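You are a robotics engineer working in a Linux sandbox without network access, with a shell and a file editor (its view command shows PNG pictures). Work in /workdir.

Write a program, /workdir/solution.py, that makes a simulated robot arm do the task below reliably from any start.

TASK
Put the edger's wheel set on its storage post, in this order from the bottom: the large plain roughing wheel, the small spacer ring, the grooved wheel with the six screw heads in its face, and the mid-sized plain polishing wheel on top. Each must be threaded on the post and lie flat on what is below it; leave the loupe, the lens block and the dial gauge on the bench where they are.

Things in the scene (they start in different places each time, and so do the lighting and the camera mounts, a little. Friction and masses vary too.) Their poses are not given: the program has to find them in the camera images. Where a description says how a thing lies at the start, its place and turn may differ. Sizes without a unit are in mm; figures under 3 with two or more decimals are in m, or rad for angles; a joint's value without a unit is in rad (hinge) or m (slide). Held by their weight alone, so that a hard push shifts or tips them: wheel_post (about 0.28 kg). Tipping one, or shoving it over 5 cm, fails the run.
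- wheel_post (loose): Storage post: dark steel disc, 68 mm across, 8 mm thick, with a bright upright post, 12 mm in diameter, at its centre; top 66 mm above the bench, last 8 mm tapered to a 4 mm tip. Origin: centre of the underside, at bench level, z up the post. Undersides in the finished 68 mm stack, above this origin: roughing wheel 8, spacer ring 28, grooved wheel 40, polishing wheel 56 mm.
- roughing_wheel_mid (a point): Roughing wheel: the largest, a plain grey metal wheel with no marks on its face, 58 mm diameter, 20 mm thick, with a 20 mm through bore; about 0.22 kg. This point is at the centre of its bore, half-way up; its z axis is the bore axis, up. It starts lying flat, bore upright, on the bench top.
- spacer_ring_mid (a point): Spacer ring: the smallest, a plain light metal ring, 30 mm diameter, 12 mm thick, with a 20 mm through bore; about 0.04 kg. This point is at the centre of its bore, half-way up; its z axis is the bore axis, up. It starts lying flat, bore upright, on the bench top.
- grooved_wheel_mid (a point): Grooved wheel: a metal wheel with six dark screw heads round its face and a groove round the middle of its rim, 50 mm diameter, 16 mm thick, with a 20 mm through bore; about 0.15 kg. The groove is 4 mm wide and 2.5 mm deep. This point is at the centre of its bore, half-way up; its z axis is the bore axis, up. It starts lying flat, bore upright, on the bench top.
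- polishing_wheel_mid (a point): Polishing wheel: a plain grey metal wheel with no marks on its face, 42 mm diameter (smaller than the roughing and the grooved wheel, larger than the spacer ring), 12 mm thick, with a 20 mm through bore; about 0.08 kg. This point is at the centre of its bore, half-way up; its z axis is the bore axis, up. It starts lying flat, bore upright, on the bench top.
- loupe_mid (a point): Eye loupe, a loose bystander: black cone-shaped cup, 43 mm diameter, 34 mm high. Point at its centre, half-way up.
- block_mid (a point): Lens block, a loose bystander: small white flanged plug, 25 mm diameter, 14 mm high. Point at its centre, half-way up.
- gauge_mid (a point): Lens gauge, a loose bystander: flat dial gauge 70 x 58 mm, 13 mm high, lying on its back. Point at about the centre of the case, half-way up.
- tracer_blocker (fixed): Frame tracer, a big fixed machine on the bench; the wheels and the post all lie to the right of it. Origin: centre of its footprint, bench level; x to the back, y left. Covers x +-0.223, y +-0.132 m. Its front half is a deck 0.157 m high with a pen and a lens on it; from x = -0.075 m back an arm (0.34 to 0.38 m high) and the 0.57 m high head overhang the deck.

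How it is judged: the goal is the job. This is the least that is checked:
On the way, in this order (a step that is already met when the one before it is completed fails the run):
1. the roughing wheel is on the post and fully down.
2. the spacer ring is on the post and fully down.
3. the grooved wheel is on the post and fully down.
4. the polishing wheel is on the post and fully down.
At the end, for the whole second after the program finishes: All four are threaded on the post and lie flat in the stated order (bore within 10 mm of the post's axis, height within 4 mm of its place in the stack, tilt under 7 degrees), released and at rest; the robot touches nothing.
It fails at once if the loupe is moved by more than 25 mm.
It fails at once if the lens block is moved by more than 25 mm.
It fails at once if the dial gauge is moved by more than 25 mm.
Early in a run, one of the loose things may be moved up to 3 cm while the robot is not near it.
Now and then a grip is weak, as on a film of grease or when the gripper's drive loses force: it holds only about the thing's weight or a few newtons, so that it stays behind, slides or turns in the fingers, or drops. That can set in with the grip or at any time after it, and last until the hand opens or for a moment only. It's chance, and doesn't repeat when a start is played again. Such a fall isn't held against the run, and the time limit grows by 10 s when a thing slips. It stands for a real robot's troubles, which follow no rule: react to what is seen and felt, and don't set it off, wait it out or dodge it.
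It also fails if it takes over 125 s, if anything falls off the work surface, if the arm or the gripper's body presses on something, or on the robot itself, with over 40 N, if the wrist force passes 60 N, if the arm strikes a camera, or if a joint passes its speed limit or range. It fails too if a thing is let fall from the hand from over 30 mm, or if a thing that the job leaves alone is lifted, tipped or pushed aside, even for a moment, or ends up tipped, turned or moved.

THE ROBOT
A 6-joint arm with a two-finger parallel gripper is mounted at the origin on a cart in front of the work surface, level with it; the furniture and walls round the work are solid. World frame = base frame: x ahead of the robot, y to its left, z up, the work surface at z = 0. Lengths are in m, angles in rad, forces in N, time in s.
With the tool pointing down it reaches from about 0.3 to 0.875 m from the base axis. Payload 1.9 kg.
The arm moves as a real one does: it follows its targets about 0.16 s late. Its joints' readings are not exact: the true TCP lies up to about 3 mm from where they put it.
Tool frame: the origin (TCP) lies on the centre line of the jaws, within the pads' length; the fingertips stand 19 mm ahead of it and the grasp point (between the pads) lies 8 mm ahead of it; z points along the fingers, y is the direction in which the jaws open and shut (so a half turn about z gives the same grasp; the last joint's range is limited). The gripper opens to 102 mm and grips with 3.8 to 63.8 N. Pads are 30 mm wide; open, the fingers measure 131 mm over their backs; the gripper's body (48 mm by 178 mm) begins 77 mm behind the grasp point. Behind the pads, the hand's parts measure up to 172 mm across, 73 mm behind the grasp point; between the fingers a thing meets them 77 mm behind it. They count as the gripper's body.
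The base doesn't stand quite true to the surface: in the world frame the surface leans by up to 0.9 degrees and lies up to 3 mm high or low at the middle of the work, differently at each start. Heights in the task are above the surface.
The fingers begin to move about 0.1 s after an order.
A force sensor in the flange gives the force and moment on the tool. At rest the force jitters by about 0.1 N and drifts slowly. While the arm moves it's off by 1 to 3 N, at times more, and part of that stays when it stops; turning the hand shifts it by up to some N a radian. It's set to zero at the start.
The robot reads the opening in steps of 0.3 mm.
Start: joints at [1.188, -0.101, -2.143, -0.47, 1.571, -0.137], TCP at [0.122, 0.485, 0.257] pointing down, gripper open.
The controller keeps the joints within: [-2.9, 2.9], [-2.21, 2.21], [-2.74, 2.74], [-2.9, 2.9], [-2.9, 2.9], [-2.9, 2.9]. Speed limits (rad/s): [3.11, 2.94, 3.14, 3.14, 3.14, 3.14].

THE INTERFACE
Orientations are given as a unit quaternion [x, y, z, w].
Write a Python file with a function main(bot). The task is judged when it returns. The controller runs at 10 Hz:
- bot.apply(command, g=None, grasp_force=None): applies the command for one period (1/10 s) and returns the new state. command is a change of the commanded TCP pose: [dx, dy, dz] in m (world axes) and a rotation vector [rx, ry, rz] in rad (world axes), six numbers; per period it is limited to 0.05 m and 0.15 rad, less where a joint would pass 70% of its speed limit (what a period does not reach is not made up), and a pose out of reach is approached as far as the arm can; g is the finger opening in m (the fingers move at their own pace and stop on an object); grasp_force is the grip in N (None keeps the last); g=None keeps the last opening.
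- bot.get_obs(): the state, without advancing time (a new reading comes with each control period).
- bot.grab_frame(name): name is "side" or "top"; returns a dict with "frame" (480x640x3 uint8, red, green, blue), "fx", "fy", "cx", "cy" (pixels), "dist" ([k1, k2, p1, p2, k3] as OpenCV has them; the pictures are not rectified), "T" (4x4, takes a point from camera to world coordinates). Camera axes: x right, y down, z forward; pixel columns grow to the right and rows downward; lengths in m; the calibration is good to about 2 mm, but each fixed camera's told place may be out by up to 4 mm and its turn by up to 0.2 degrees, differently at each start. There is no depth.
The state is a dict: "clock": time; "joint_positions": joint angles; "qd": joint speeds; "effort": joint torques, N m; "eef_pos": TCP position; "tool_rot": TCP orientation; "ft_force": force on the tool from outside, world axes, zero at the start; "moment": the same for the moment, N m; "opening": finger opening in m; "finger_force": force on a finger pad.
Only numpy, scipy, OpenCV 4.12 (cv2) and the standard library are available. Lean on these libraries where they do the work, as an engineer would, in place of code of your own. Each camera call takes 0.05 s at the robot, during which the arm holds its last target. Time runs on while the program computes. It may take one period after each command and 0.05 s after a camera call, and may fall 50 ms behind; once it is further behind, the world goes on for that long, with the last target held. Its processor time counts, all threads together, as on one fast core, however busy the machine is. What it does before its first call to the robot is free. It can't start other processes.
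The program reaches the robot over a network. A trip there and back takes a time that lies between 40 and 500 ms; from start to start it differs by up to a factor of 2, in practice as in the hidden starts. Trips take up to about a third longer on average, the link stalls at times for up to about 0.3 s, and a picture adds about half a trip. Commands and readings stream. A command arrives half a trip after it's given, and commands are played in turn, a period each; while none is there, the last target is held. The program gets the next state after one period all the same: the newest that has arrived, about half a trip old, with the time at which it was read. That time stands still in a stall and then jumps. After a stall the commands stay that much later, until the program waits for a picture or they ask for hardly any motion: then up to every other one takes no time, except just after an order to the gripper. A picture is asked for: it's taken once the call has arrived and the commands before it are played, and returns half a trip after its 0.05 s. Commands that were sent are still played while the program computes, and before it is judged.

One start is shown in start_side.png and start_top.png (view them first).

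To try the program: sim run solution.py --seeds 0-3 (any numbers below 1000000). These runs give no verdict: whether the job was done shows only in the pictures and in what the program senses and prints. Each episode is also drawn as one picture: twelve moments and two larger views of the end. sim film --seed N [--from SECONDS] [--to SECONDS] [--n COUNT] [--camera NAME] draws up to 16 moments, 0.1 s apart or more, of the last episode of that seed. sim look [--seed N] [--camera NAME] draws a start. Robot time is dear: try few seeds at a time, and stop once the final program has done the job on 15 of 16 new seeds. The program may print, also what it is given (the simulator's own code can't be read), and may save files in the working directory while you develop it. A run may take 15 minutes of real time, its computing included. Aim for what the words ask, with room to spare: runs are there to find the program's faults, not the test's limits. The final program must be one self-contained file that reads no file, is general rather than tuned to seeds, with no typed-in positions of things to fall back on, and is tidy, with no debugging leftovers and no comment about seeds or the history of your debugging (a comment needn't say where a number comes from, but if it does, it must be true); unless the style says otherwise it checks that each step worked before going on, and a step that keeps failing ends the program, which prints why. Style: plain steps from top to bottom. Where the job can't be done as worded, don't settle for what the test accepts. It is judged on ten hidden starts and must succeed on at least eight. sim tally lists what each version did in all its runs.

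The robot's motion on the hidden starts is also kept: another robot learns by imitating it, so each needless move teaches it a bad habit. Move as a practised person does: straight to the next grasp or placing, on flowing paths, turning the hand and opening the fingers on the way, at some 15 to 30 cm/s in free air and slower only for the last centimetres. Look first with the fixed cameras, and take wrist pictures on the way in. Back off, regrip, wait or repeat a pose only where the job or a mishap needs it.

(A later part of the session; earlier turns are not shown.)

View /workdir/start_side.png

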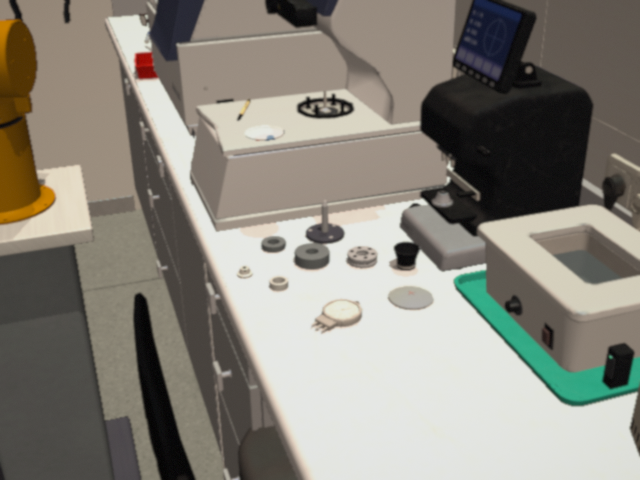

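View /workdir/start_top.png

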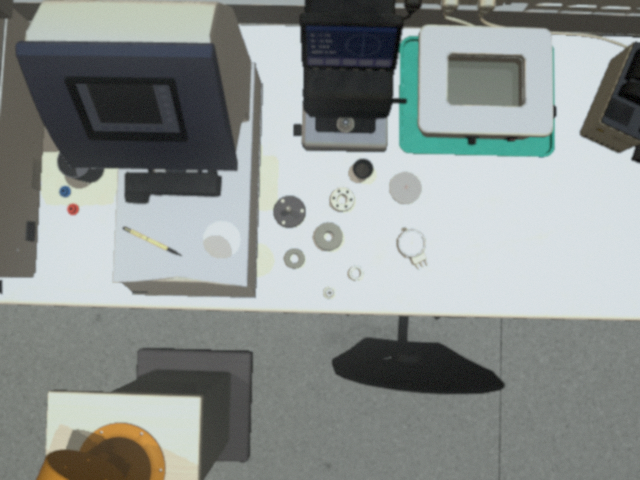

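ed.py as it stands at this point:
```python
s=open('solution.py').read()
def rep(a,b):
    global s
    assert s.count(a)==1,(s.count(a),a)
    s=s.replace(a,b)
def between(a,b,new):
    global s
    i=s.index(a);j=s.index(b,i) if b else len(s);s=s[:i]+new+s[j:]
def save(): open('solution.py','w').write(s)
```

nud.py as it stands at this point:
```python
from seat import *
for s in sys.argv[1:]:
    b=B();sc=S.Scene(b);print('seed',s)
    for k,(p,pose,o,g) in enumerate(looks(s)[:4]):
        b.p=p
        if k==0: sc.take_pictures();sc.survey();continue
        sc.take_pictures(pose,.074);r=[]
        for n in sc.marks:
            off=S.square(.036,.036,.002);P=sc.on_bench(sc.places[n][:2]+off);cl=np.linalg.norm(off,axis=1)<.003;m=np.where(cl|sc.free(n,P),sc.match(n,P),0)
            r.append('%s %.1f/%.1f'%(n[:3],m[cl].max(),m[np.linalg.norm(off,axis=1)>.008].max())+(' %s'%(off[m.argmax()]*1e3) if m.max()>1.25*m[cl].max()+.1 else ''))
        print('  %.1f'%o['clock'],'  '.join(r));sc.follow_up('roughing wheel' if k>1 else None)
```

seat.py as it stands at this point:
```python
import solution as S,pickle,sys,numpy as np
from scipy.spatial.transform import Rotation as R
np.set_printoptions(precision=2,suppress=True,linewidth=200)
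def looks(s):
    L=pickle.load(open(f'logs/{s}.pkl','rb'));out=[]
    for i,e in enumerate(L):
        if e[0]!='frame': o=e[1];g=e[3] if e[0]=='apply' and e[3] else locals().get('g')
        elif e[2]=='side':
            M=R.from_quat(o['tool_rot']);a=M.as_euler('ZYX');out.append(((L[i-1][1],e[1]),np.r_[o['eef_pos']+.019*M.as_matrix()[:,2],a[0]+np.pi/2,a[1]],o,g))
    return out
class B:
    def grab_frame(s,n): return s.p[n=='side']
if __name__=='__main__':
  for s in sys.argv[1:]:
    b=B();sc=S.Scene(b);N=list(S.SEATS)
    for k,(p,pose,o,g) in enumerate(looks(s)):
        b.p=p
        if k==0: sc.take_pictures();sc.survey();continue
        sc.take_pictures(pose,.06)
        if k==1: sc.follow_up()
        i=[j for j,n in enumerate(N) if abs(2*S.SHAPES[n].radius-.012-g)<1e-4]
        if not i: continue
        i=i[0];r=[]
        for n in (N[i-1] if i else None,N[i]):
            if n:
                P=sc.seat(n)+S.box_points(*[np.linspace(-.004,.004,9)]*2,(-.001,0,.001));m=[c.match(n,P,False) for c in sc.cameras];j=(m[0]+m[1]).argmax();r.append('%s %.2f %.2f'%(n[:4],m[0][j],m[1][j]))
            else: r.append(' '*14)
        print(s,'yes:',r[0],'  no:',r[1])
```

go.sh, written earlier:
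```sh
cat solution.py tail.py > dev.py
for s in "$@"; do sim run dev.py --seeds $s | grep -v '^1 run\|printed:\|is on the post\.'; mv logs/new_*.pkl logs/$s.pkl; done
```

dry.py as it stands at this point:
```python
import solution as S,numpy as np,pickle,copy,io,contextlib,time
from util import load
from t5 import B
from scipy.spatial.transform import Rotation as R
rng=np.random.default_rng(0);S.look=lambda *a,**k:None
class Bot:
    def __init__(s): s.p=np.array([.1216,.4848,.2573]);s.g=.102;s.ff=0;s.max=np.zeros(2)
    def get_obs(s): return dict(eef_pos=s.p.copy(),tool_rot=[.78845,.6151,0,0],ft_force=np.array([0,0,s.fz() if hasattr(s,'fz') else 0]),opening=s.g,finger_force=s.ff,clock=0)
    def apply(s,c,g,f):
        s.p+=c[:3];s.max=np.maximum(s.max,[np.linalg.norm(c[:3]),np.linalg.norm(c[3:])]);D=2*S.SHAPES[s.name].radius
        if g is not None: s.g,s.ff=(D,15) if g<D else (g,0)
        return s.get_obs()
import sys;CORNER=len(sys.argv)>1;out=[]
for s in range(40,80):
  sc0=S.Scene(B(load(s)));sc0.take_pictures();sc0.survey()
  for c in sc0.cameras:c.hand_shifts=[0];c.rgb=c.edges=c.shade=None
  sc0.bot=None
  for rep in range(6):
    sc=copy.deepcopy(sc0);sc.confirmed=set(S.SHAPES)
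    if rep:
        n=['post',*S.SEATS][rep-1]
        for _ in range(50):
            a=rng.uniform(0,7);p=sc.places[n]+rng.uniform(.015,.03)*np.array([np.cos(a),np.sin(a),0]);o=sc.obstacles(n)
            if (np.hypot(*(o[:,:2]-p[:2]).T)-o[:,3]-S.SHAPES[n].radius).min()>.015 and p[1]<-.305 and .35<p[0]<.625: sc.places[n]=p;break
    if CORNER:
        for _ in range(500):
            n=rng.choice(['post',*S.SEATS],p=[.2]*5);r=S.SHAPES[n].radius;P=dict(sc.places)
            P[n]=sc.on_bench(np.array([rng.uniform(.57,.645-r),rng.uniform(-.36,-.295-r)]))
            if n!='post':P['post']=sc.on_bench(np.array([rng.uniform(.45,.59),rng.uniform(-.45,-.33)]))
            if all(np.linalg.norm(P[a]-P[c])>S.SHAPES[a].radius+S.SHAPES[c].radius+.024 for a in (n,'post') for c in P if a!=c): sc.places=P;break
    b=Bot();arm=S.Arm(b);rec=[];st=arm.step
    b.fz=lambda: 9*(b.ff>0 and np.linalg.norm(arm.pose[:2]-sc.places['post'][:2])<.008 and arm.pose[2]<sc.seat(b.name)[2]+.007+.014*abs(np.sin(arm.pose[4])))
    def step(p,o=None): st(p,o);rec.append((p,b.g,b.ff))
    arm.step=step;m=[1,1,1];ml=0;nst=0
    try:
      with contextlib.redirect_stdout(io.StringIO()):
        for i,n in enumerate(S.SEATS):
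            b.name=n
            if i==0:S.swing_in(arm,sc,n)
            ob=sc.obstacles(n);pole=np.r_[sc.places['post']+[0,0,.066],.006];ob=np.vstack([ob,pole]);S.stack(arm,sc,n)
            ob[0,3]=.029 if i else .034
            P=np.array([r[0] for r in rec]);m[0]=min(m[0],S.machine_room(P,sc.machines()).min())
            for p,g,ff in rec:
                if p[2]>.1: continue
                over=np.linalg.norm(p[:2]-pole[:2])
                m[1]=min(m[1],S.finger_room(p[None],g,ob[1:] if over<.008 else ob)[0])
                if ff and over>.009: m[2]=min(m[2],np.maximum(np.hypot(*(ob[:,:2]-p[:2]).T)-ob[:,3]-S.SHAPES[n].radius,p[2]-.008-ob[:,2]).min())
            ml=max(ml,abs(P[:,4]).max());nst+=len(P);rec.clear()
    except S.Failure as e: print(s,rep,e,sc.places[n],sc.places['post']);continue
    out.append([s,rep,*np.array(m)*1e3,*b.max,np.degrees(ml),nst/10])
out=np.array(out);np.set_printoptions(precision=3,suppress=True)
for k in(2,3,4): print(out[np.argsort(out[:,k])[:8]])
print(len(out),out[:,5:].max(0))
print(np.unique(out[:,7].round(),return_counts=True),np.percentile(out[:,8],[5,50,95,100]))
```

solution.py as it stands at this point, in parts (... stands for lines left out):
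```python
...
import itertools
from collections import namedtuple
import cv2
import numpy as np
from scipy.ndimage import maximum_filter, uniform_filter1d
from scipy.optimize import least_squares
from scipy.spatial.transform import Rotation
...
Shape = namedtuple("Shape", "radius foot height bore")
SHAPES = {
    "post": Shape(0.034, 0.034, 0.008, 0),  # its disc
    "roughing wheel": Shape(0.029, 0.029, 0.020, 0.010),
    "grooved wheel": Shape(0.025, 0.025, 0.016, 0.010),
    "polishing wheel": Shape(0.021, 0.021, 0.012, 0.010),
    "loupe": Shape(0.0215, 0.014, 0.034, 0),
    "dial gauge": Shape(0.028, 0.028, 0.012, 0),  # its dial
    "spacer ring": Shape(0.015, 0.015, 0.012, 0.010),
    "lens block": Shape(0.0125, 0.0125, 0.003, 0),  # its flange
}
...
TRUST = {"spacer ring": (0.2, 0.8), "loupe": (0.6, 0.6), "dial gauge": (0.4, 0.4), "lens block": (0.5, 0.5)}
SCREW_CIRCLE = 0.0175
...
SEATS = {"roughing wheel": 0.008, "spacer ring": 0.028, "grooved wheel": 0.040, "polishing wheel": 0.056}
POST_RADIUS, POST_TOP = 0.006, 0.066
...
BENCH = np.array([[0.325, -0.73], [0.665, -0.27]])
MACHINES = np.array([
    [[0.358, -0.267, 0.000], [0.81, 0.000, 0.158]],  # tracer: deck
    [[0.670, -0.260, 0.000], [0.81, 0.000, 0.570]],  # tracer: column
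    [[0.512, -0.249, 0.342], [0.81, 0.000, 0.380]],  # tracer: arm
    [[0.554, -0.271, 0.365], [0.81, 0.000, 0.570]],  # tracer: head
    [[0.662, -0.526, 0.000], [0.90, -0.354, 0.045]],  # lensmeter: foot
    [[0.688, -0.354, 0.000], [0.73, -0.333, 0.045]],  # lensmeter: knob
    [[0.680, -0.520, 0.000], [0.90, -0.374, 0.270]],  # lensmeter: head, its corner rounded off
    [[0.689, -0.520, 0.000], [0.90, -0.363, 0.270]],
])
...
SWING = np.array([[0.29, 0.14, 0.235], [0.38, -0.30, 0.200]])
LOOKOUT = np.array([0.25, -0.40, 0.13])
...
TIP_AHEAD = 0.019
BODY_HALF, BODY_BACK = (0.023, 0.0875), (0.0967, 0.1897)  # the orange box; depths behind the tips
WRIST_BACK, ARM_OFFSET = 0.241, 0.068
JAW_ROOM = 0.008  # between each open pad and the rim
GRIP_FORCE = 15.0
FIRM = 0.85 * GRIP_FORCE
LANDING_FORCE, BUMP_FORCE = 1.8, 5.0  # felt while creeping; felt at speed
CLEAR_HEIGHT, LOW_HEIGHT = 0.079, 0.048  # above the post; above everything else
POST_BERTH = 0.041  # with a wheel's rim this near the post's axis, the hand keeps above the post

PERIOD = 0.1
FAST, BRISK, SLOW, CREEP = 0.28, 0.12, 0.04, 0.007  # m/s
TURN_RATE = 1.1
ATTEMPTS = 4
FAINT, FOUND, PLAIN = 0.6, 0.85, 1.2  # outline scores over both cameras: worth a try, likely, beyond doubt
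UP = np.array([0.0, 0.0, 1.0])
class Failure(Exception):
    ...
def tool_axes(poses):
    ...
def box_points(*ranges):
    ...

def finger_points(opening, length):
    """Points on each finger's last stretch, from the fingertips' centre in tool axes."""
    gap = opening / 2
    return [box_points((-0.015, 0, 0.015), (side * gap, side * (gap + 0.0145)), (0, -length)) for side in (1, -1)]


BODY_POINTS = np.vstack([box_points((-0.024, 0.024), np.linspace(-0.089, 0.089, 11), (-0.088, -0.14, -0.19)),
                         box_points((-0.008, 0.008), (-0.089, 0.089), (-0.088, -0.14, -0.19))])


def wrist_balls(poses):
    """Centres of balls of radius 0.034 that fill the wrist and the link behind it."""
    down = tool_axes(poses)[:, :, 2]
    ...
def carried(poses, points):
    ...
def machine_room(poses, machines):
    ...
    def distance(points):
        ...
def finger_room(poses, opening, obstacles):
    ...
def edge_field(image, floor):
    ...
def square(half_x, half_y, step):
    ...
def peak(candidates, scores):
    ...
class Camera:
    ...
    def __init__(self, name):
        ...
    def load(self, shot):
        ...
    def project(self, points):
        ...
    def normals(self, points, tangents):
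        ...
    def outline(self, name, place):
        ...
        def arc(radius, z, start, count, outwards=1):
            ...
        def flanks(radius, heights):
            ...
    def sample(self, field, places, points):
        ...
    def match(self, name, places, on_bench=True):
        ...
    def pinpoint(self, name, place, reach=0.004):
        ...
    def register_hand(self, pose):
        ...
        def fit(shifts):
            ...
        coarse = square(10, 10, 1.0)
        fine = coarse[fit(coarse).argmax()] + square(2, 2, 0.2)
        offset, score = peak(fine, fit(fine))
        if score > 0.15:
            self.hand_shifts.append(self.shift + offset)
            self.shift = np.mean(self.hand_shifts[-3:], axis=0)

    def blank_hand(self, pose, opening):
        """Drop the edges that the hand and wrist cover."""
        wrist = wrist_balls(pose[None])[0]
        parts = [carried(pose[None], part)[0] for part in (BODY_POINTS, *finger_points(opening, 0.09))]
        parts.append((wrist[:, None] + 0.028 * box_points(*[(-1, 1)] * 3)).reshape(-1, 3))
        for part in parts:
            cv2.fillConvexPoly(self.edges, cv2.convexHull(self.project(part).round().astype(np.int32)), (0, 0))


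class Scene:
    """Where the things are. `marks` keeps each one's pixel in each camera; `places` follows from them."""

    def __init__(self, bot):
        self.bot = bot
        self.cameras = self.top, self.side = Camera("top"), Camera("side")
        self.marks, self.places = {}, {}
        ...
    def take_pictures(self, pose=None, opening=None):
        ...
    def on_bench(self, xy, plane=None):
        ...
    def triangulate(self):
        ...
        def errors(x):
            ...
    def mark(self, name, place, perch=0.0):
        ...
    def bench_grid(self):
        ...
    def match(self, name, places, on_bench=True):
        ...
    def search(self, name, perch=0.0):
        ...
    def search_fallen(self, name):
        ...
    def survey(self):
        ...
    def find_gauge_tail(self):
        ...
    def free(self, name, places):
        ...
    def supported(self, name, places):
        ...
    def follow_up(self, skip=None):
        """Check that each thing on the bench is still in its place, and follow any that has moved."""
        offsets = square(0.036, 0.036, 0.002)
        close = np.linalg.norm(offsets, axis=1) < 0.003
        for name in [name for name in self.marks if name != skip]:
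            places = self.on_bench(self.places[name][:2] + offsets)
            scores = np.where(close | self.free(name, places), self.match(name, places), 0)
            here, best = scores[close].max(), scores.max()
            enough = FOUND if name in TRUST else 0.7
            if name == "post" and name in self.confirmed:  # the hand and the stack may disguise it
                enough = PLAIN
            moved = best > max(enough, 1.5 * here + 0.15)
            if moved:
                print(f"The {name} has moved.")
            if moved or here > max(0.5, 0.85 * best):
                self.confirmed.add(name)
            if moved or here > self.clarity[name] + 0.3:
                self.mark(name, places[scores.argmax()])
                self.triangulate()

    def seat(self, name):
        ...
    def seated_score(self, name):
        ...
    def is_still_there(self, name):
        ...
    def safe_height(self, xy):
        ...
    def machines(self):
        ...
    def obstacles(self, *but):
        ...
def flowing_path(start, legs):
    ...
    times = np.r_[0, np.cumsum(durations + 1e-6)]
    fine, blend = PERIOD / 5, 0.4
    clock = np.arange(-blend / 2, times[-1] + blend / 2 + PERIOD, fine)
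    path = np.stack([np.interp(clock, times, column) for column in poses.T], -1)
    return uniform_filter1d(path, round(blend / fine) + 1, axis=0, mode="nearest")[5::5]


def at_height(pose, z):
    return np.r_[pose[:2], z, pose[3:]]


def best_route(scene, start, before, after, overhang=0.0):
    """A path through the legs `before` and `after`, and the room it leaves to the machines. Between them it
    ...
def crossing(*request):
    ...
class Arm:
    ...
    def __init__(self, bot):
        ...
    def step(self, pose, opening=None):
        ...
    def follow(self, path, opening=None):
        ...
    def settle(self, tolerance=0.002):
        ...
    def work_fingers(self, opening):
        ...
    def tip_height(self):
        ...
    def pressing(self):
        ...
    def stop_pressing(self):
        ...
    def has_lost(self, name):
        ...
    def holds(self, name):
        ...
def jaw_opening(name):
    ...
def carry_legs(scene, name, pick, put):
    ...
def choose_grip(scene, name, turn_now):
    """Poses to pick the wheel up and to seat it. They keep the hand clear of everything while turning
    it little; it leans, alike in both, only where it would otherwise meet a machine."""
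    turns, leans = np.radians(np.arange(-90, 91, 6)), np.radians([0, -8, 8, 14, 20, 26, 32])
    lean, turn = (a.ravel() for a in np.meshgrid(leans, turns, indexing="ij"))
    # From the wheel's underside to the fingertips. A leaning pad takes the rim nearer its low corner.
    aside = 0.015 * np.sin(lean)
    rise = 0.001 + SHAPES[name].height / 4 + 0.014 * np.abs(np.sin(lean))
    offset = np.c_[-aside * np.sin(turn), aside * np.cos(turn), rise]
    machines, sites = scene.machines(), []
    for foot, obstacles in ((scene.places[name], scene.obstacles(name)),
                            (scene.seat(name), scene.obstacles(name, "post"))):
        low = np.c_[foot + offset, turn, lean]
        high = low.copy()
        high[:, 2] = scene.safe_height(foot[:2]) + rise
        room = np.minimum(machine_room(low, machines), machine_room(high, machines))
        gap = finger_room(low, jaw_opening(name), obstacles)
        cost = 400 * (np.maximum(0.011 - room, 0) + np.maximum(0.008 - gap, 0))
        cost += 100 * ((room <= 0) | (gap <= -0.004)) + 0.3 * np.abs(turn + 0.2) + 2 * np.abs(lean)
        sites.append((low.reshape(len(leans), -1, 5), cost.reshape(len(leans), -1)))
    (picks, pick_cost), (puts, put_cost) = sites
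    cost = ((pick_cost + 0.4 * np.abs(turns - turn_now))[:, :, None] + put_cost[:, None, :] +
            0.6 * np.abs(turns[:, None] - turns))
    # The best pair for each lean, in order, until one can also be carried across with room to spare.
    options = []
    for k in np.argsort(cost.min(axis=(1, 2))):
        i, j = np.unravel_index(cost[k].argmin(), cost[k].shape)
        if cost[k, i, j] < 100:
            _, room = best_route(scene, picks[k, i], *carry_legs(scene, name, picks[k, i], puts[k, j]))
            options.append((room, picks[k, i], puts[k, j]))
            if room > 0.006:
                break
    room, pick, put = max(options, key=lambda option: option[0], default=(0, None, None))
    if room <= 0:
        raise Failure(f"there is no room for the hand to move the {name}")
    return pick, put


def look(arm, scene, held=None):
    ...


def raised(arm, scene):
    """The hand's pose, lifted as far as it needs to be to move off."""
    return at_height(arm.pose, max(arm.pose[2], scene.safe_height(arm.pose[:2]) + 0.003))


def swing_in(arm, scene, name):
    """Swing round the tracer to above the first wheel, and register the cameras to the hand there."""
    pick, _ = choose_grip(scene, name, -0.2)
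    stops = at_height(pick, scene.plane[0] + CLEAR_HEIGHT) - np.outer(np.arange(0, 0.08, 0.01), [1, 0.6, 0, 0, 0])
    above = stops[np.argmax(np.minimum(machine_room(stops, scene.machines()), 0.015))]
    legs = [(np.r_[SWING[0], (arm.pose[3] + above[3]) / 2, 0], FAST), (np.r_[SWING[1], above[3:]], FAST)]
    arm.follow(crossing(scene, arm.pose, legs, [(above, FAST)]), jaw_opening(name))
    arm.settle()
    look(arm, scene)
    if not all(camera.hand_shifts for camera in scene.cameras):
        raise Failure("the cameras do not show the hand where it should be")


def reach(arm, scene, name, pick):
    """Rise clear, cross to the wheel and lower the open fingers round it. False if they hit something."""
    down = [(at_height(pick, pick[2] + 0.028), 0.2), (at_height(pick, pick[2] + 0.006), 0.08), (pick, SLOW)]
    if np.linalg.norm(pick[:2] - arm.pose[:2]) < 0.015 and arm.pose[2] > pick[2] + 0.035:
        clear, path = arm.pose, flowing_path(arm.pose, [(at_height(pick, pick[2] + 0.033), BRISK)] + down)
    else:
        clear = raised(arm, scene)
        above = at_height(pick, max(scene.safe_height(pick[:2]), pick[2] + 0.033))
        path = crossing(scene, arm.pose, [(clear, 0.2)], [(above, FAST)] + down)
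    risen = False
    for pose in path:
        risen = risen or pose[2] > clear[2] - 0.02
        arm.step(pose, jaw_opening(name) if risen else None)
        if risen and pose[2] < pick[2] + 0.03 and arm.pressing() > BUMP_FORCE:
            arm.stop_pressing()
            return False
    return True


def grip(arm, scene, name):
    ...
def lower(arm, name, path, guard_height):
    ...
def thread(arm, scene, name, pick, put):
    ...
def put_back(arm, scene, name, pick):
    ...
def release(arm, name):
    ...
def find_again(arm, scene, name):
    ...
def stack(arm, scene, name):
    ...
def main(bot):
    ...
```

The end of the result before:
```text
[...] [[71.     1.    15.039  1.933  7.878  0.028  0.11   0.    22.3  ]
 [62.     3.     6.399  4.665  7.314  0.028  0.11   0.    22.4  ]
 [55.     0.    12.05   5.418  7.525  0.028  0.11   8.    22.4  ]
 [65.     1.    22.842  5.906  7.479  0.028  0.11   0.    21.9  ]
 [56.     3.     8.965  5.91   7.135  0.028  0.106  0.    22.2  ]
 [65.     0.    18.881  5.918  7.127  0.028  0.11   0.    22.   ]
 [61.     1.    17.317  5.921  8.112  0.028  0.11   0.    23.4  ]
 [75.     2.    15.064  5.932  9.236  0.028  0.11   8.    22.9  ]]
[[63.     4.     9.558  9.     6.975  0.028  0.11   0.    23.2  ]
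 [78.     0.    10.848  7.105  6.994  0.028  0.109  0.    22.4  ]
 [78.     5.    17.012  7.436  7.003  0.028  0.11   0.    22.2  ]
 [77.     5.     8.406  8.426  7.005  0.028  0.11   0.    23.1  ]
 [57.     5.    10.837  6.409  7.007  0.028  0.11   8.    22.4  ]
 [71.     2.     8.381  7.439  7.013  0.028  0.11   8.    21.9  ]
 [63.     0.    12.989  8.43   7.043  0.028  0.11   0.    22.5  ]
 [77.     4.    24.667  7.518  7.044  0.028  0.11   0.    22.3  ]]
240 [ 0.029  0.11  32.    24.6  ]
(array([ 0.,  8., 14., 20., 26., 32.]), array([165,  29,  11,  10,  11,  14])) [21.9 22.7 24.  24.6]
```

```bash
cd /workdir; sed -i 's/POST_BERTH = 0.041/POST_BERTH = 0.045/' solution.py; sed -i 's/ob\[1:\] if over<.008 else ob)/ob[-1:])/' dry.py;  python3 dry.py > d1.txt & python3 dry.py c > d2.txt; wait; for f in d1 d2; do grep -v '^ *\[' $f.txt; grep '^\[\[' -A1 $f.txt; done; awk 'length>120' solution.py; bash go.sh 1000
```

```text
240 [ 0.029  0.11  32.    24.6  ]
(array([ 0.,  8., 14., 20., 26., 32.]), array([202,  15,  11,   2,   6,   4])) [22.095 22.6   23.805 24.6  ]
[[62.     3.     5.153  8.459  7.29   0.028  0.11  32.    22.9  ]
 [62.     5.     5.156  8.53   7.258  0.028  0.11  32.    22.8  ]
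--
[[52.     5.    11.998  5.231  7.325  0.028  0.11  20.    22.9  ]
 [52.     2.     8.976  5.556  7.112  0.028  0.11  14.    22.7  ]
--
[[69.     1.     8.628  6.891  6.902  0.028  0.11   0.    22.6  ]
 [71.     1.    22.343  8.125  6.927  0.028  0.11   0.    21.9  ]
240 [ 0.029  0.11  32.    24.6  ]
(array([ 0.,  8., 14., 20., 26., 32.]), array([157,  31,  11,  12,  11,  18])) [21.9 22.7 24.  24.6]
[[59.     5.     0.631  9.653  8.588  0.028  0.11  32.    22.9  ]
 [59.     0.     1.224  9.741  7.811  0.028  0.11  32.    22.6  ]
--
[[74.     1.    11.818  5.968 10.038  0.028  0.098  8.    23.8  ]
 [56.     4.    11.882  5.972  7.311  0.028  0.102  0.    22.1  ]
--
[[54.     4.    11.923  9.     7.01   0.028  0.11   8.    22.7  ]
 [76.     1.    11.902  7.923  7.018  0.028  0.11   0.    21.8  ]
seed 1000: ran (30.52 s, 0.17 s of it while the program computed)
  peaks (forces smoothed over 0.04 s; joint_speed as a share of its limit): {'wrist_N': 8.17, 'joint_speed': 0.33}
    The post has moved.
       touched t=10.9 dz=0.7 xy=[ 0.546 -0.396] turn=-0 lean=0 room=45
       touched t=16.7 dz=1.5 xy=[ 0.546 -0.398] turn=18 lean=0 room=10
       touched t=22.2 dz=1.9 xy=[ 0.546 -0.398] turn=42 lean=0 room=46
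       touched t=27.9 dz=1.6 xy=[ 0.547 -0.397] turn=-12 lean=0 room=41
    All four wheels are stacked.
seed 1000 drawn, picture: /workdir/pics/film_108_1000.png
```

```bash
cd /workdir; python3 - <<'E'
from ed import *
rep("def at_height(",'''def low_corner(lean):
    """How far a leaning fingertip's low corner hangs below its centre."""
    return 0.014 * np.abs(np.sin(lean))


def at_height(''')
rep("/ 4 + 0.014 * np.abs(np.sin(lean))","/ 4 + low_corner(lean)")
rep("scene.safe_height(arm.pose[:2]) + 0.003))","scene.safe_height(arm.pose[:2]) + low_corner(arm.pose[4]) + 0.003))")
rep('''        above = at_height(pick, max(scene.safe_height(pick[:2]), pick[2] + 0.033))
        path = crossing(scene, arm.pose, [(clear, 0.2)], [(above, FAST)] + down)
''','''        overhang = min(low_corner(arm.pose[4]), low_corner(pick[4]))
        above = at_height(pick, max(scene.safe_height(pick[:2]) + low_corner(pick[4]), pick[2] + 0.033))
        path = crossing(scene, arm.pose, [(clear, 0.2)], [(above, FAST)] + down, overhang)
''')
save()
E
python3 dry.py > d1.txt & python3 dry.py c > d2.txt; wait; for f in d1 d2; do grep -v '^ *\[' $f.txt; grep '^\[\[' $f.txt; done; awk 'length>120' solution.py;  sim run solution.py --seeds 2000-2007 | grep -v "is on the post\.\|printed:\|drawn"
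```

```text
240 [ 0.029  0.11  32.    24.6  ]
(array([ 0.,  8., 14., 20., 26., 32.]), array([202,  15,  11,   2,   6,   4])) [22.095 22.6   23.9   24.6  ]
[[62.     5.     5.172  8.53   7.258  0.028  0.11  32.    22.8  ]
[[65.     1.    11.054  5.754  7.364  0.028  0.11   0.    22.3  ]
[[69.     1.     8.628  6.891  6.902  0.028  0.11   0.    22.6  ]
240 [ 0.029  0.11  32.    24.7  ]
(array([ 0.,  8., 14., 20., 26., 32.]), array([157,  31,  11,  12,  11,  18])) [21.9 22.8 24.  24.7]
[[59.     5.     0.631  9.741  8.588  0.028  0.11  32.    23.   ]
[[56.     4.    11.882  5.972  7.311  0.028  0.102  0.    22.1  ]
[[54.     4.    11.923  9.     7.01   0.028  0.11   8.    22.7  ]
seed 2000: ran (33.87 s, 0.68 s of it while the program computed)
  peaks (forces smoothed over 0.04 s; joint_speed as a share of its limit): {'wrist_N': 15.03, 'joint_speed': 0.32}
    The polishing wheel has moved.
    The roughing wheel or the post is hidden or gone; looking for it.
    All four wheels are stacked.
seed 2001: ran (38.92 s, 0.57 s of it while the program computed)
  peaks (forces smoothed over 0.04 s; joint_speed as a share of its limit): {'wrist_N': 12.98, 'joint_speed': 0.44}
    The post has moved.
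    The roughing wheel or the post is hidden or gone; looking for it.
    The grooved wheel was lost; looking for it.
    The grooved wheel was lost; looking for it.
    All four wheels are stacked.
seed 2002: ran (32.07 s, 0.62 s of it while the program computed)
  peaks (forces smoothed over 0.04 s; joint_speed as a share of its limit): {'wrist_N': 7.12, 'joint_speed': 0.32}
    The roughing wheel has moved.
    The grip on the polishing wheel is weak; gripping again.
    All four wheels are stacked.
seed 2003: ran (31.96 s, 0.68 s of it while the program computed)
  peaks (forces smoothed over 0.04 s; joint_speed as a share of its limit): {'wrist_N': 11.45, 'joint_speed': 0.31}
    The post has moved.
    The grip on the polishing wheel is weak; gripping again.
    All four wheels are stacked.
seed 2004: ran (30.26 s, 0.53 s of it while the program computed)
  peaks (forces smoothed over 0.04 s; joint_speed as a share of its limit): {'wrist_N': 12.65, 'joint_speed': 0.3}
    The spacer ring has moved.
    The grip on the roughing wheel is weak; gripping again.
    All four wheels are stacked.
seed 2005: ran (28.99 s, 0.58 s of it while the program computed)
  peaks (forces smoothed over 0.04 s; joint_speed as a share of its limit): {'wrist_N': 9.7, 'joint_speed': 0.32}
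    The grooved wheel has moved.
    All four wheels are stacked.
seed 2006: ran (32.16 s, 0.6 s of it while the program computed)
  peaks (forces smoothed over 0.04 s; joint_speed as a share of its limit): {'wrist_N': 12.93, 'joint_speed': 0.3}
    The roughing wheel has moved.
    All four wheels are stacked.
seed 2007: ran (31.15 s, 0.13 s of it while the program computed)
  peaks (forces smoothed over 0.04 s; joint_speed as a share of its limit): {'wrist_N': 14.13, 'joint_speed': 0.34}
    The roughing wheel has moved.
    All four wheels are stacked.
8 run
```

```bash
cd /workdir; cat > fin.py <<'E'
import sys,glob,cv2,numpy as np,os
ims=[]
for s in sys.argv[1:]:
    f=max(glob.glob(f'pics/film_*_{s}.png'),key=os.path.getmtime);im=cv2.imread(f)
    a=cv2.resize(im[810:1010,790:1050],None,fx=2,fy=2,interpolation=2);b=cv2.resize(im[80:180,95:225],None,fx=2,fy=2,interpolation=2)
    b=np.hstack([b,b*0]);cv2.putText(b,s,(300,100),0,1,(255,255,255),2);ims.append(np.vstack([b,a]))
cv2.imwrite('o.png',np.vstack([np.hstack(ims[i:i+4]) for i in range(0,len(ims),4)]))
E
python3 fin.py $(seq 2000 2007); sim film --seed 2001 --from 22 --to 30 --n 16 --camera side; bash go.sh 2000 2001; python3 nud.py 2000 2001; python3 - <<'E'
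from seat import *
import cv2
cv2.imwrite('o2.png',np.vstack([cv2.resize(np.hstack([looks(s)[1][0][0]['frame'][110:330,220:460],looks(s)[1][0][1]['frame'][130:350,200:480]])[...,::-1],None,fx=3,fy=3,interpolation=2) for s in(2000,2001)]))
E
```

View /workdir/o.png

View /workdir/o2.png

```text
picture: /workdir/pics/part_0_2001.png
seed 2000: ran (33.48 s, 0.15 s of it while the program computed)
  peaks (forces smoothed over 0.04 s; joint_speed as a share of its limit): {'wrist_N': 12.82, 'joint_speed': 0.32}
    The polishing wheel has moved.
    The roughing wheel or the post is hidden or gone; looking for it.
       touched t=12.7 dz=-0.8 xy=[ 0.372 -0.343] turn=-12 lean=0 room=41
       touched t=18.7 dz=-1.6 xy=[ 0.372 -0.342] turn=12 lean=0 room=33
       touched t=24.6 dz=-1.2 xy=[ 0.372 -0.343] turn=-12 lean=0 room=47
       touched t=30.8 dz=-0.3 xy=[ 0.372 -0.343] turn=-6 lean=0 room=12
    All four wheels are stacked.
seed 2000 drawn, picture: /workdir/pics/film_117_2000.png
seed 2001: ran (33.02 s, 0.13 s of it while the program computed)
  peaks (forces smoothed over 0.04 s; joint_speed as a share of its limit): {'wrist_N': 12.8, 'joint_speed': 0.44}
    The post has moved.
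    The roughing wheel or the post is hidden or gone; looking for it.
       touched t=13.0 dz=1.2 xy=[ 0.418 -0.443] turn=-6 lean=0 room=53
       touched t=18.5 dz=2.3 xy=[ 0.418 -0.443] turn=-12 lean=0 room=44
       touched t=24.7 dz=-1.0 xy=[ 0.418 -0.443] turn=-54 lean=0 room=24
       touched t=30.4 dz=0.4 xy=[ 0.418 -0.444] turn=-12 lean=0 room=16
    All four wheels are stacked.
seed 2001 drawn, picture: /workdir/pics/film_118_2001.png
seed 2000
  4.8 pos 2.4/0.8  rou 0.6/0.9 [ -6. -18.]  gro 2.4/0.7  pol 0.2/1.9 [20. 24.]  lou 2.3/1.0  dia 1.6/0.4  spa 1.6/0.4  len 2.0/0.5
The polishing wheel has moved.
  6.5 pos 2.5/1.0  rou 2.9/0.7  gro 2.5/0.8  pol 2.6/0.7  lou 2.3/1.0  dia 1.6/0.4  spa 1.6/0.4  len 2.1/0.5
  8.9 pos 2.3/0.8  rou 0.3/0.9 [ -6. -16.]  gro 2.5/0.7  pol 2.6/0.7  lou 2.3/1.0  dia 1.6/0.4  spa 1.6/0.4  len 2.1/0.5
seed 2001
  5.1 pos 0.1/2.1 [22. 20.]  rou 0.5/0.7  gro 1.2/0.5  pol 2.1/0.7  lou 2.3/1.0  dia 1.7/0.6  spa 0.6/0.3  len 0.9/0.7
The post has moved.
  6.9 pos 2.4/1.1  rou 2.8/0.7  gro 2.3/0.8  pol 2.7/0.8  lou 2.3/1.0  dia 1.7/0.6  spa 1.4/0.4  len 1.6/0.5
  9.4 pos 2.0/0.8  rou 0.3/0.5 [-10. -14.]  gro 1.5/0.6  pol 2.5/0.7  lou 2.3/0.9  dia 1.7/0.6  spa 0.6/0.3  len 1.0/0.9
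```

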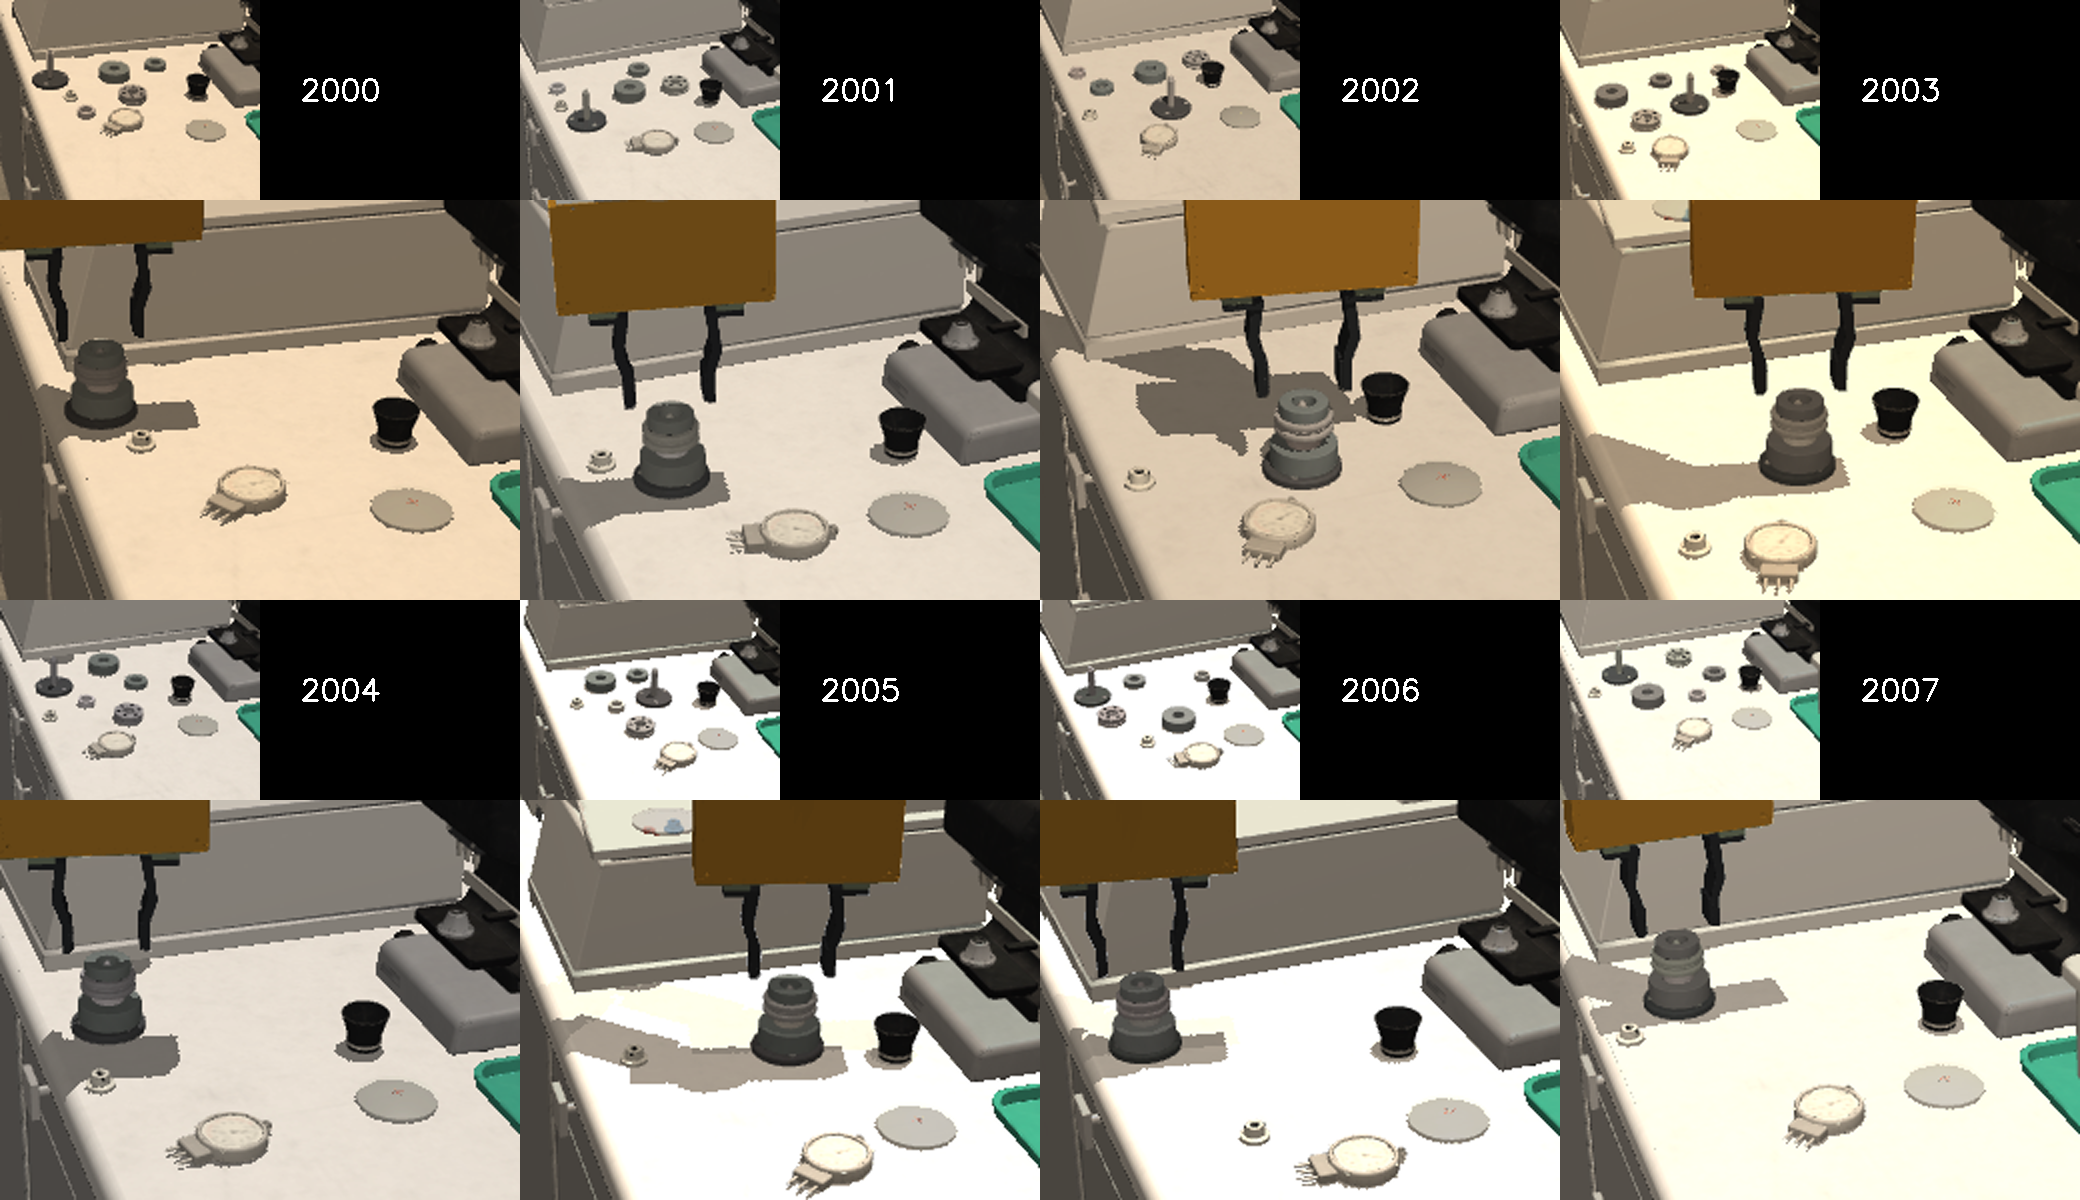

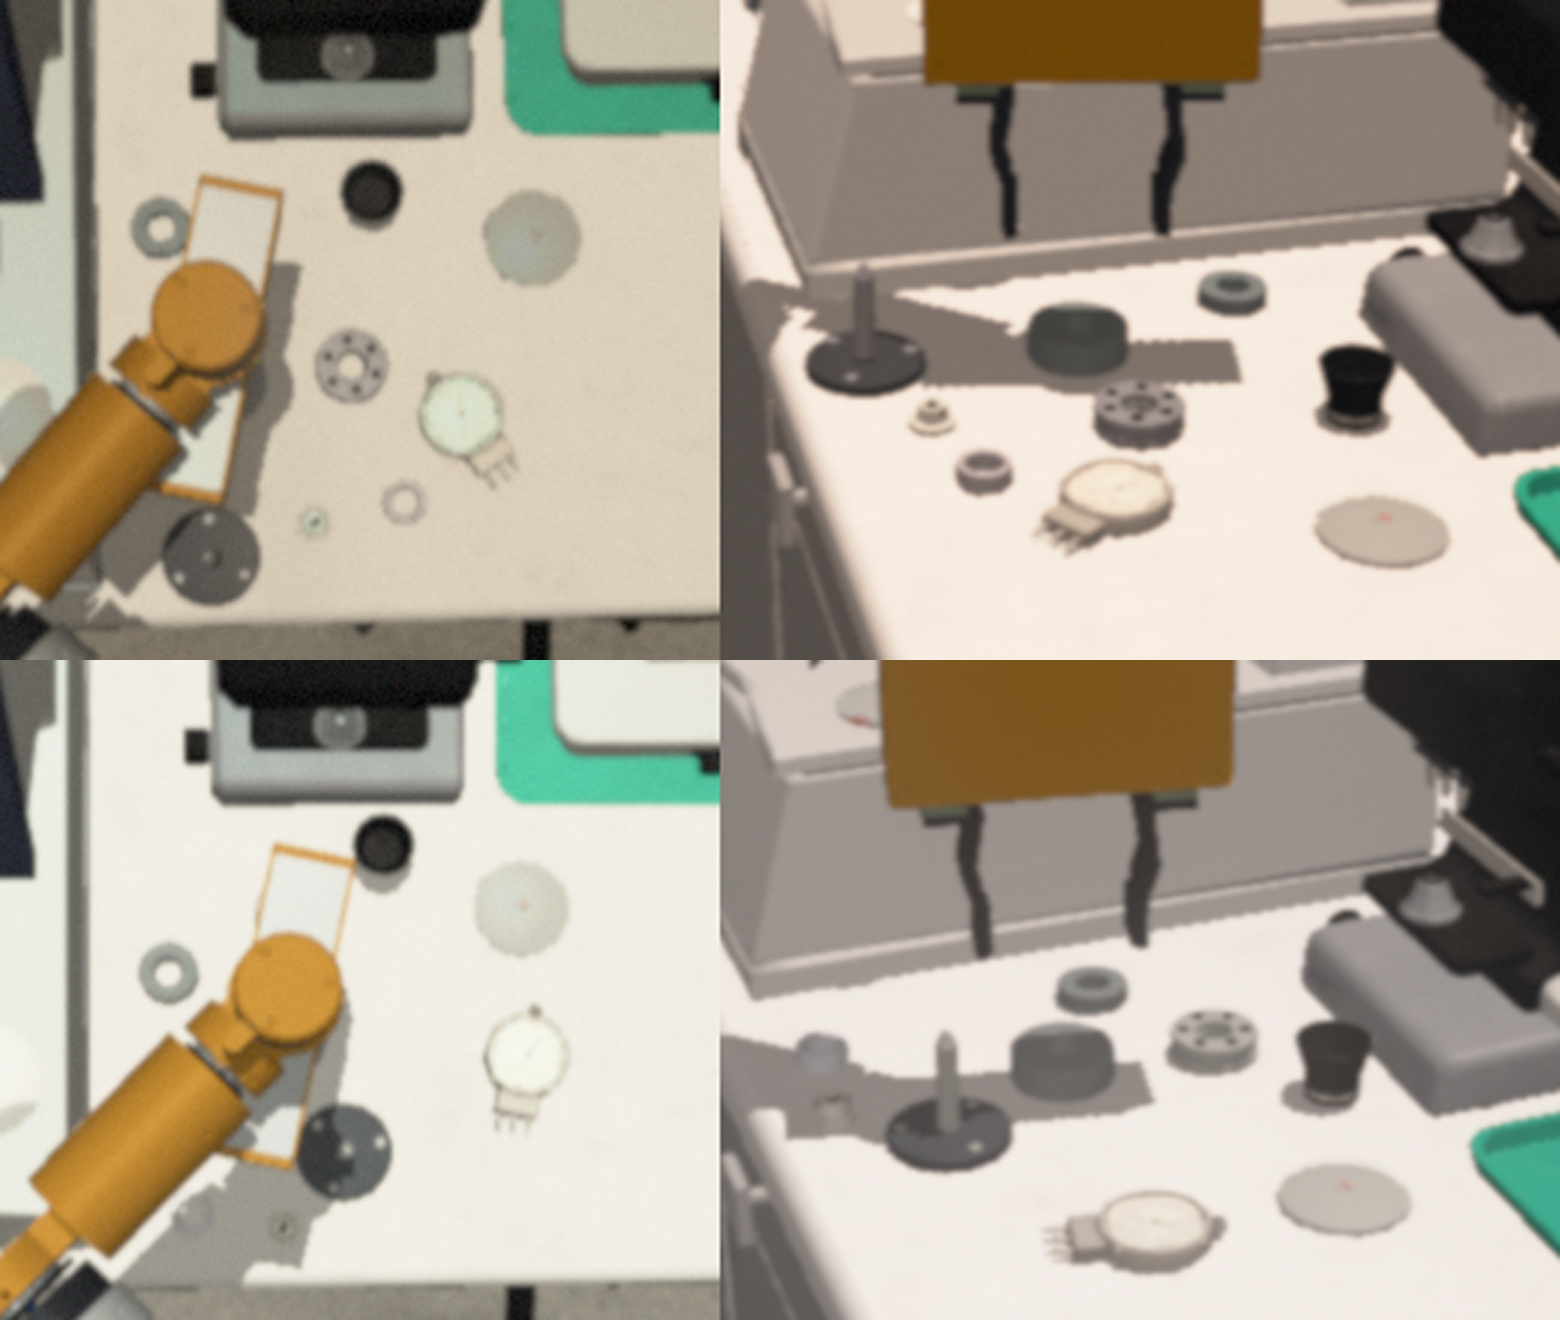

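```bash
cd /workdir; python3 - <<'E'
from ed import *
between("    def blank_hand","class Scene",'''    def hand_cover(self, pose, opening):
        """The polygons that the hand, fingers and wrist cover in the picture."""
        wrist = wrist_balls(pose[None])[0]
        parts = [carried(pose[None], part)[0] for part in (BODY_POINTS, *finger_points(opening, 0.09))]
        parts.append((wrist[:, None] + 0.028 * CUBE).reshape(-1, 3))
        return [cv2.convexHull(self.project(part).round().astype(np.int32)) for part in parts]

    def blank_hand(self, pose, opening):
        for polygon in self.hand_cover(pose, opening):
            cv2.fillConvexPoly(self.edges, polygon, (0, 0))

    def hidden_share(self, places, pose, opening):
        """For each place, how much of the 5 cm round it the hand would hide: 0 to 1."""
        cover = self.hand_cover(pose, opening)
        gaps = [-max(cv2.pointPolygonTest(polygon, pixel.tolist(), True) for polygon in cover)
                for pixel in self.project(places)]
        reach = 0.05 * self.focal[0] / np.linalg.norm(places - self.origin, axis=1)
        return np.clip(1 - gaps / reach, 0, 1)


''')
rep("BODY_POINTS = ","CUBE = box_points(*[(-1, 1)] * 3)\nBODY_POINTS = ")
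between("            enough = FOUND if","            if moved:",'''            moved = best > max(FOUND if name in TRUST else PLAIN, 1.5 * here + 0.15)
''')
between("def swing_in","    arm.follow(crossing(scene, arm.pose, legs",'''def swing_in(arm, scene, name):
    """Swing round the tracer and stop short of the first wheel, where the top camera still sees it and the
    post. There the cameras are registered to the hand, and anything that has moved meanwhile is found."""
    pick, _ = choose_grip(scene, name, -0.2)
    short = box_points(np.arange(-0.18, 0.01, 0.03), np.arange(-0.06, 0.13, 0.03), [0], [0], [0])
    stops = at_height(pick, scene.plane[0] + CLEAR_HEIGHT + 0.015) + short
    gates = np.c_[np.minimum(stops[:, 0] + 0.02, SWING[1, 0]), np.tile(SWING[1, 1:], (len(stops), 1)), stops[:, 3:]]
    length = sum(np.linalg.norm(p[..., :2] - q[..., :2], axis=-1)
                 for p, q in ((SWING[0], gates), (gates, stops), (stops, pick)))
    watched = np.array([scene.places[name], scene.places["post"]])
    hidden = np.array([scene.top.hidden_share(watched, stop, jaw_opening(name)) for stop in stops])
    cramped = (machine_room(stops, scene.machines()) < 0.02) | (stops[:, 1] > gates[:, 1] - 0.02)
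    best = np.argmin(length + hidden @ [0.4, 0.08] + cramped)
    legs = [(np.r_[SWING[0], (arm.pose[3] + pick[3]) / 2, 0], FAST), (gates[best], FAST)]
''')
rep("legs, [(above, FAST)]), jaw_opening(name))","legs, [(stops[best], FAST)]), jaw_opening(name))")
save()
t=open('dry.py').read().replace("if i==0:S.swing_in(arm,sc,n)","if i==0:t0=time.process_time();S.swing_in(arm,sc,n);ST.append([*(arm.pose[:2]-sc.places[n][:2]),*arm.pose[:2],*sc.top.hidden_share(np.array([sc.places[n],sc.places['post']]),arm.pose,.074),time.process_time()-t0])").replace("class Bot:","ST=[]\nclass Bot:")+"print(np.array(ST)[::12],np.percentile(ST,[50,90,100],axis=0))\n"
open('dry.py','w').write(t)
E
python3 dry.py > d1.txt & python3 dry.py c > d2.txt; wait; head -3 d1.txt; tail -26 d1.txt; head -3 d2.txt;  tail -3 d2.txt; grep -c there d?.txt; awk 'length>120' solution.py
```

```text
[[62.     5.     5.172  8.53   7.258  0.028  0.11  32.    22.9  ]
 [62.     0.     5.172  8.53   7.258  0.028  0.11  32.    23.   ]
 [62.     3.     5.172  8.459  7.29   0.028  0.11  32.    23.   ]
 [60.     3.    10.709  8.855  7.036  0.028  0.11   0.    22.5  ]
 [52.     4.    17.45   7.8    7.112  0.028  0.11   0.    22.7  ]]
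240 [ 0.029  0.11  32.    24.6  ]
(array([ 0.,  8., 14., 20., 26., 32.]), array([202,  15,  11,   2,   6,   4])) [22.1 22.7 23.9 24.6]
[[-0.15   0.03   0.316 -0.346  0.     0.     0.07 ]
 [-0.18  -0.     0.34  -0.342  0.     1.     0.067]
 [-0.06   0.12   0.375 -0.329  0.     0.     0.091]
 [-0.18   0.     0.409 -0.333  0.     0.     0.076]
 [-0.06   0.09   0.444 -0.337  0.     0.319  0.053]
 [-0.15   0.03   0.314 -0.331  0.     0.95   0.043]
 [-0.15  -0.     0.322 -0.332  0.     0.     0.061]
 [-0.12   0.12   0.344 -0.335  0.     0.     0.082]
 [-0.15   0.03   0.341 -0.331  0.     0.991  0.083]
 [-0.18   0.     0.378 -0.33   0.     1.     0.074]
 [-0.18  -0.     0.372 -0.34   0.     0.536  0.095]
 [-0.15   0.06   0.289 -0.333  0.     0.     0.071]
 [-0.18   0.03   0.389 -0.343  0.     0.     0.068]
 [-0.18   0.03   0.361 -0.337  0.     0.     0.068]
 [ 0.     0.09   0.544 -0.364  0.     0.     0.08 ]
 [-0.149  0.096  0.362 -0.34   0.     0.     0.072]
 [-0.15   0.03   0.324 -0.341  0.     0.     0.076]
 [-0.12   0.03   0.322 -0.363  0.     0.     0.055]
 [-0.15   0.03   0.224 -0.324  0.     0.     0.064]
 [-0.15   0.06   0.381 -0.33   0.     1.     0.071]] [[-0.15   0.06   0.358 -0.337  0.     0.     0.068]
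 [-0.06   0.12   0.432 -0.326  0.     1.     0.083]
 [ 0.     0.122  0.544 -0.32   0.034  1.     0.1  ]]
[[59.     5.     0.631  9.741  8.588  0.028  0.11  32.    23.2  ]
 [59.     0.     1.224  9.741  7.811  0.028  0.11  32.    23.   ]
 [62.     2.     3.945  8.281  8.226  0.028  0.11  32.    23.1  ]
 [-0.18   0.     0.414 -0.327  0.     1.     0.079]] [[-0.15   0.06   0.37  -0.337  0.     0.     0.067]
 [-0.06   0.12   0.432 -0.326  0.     0.694  0.08 ]
 [ 0.     0.125  0.544 -0.322  0.112  1.     0.099]]
d1.txt:0
d2.txt:0
```

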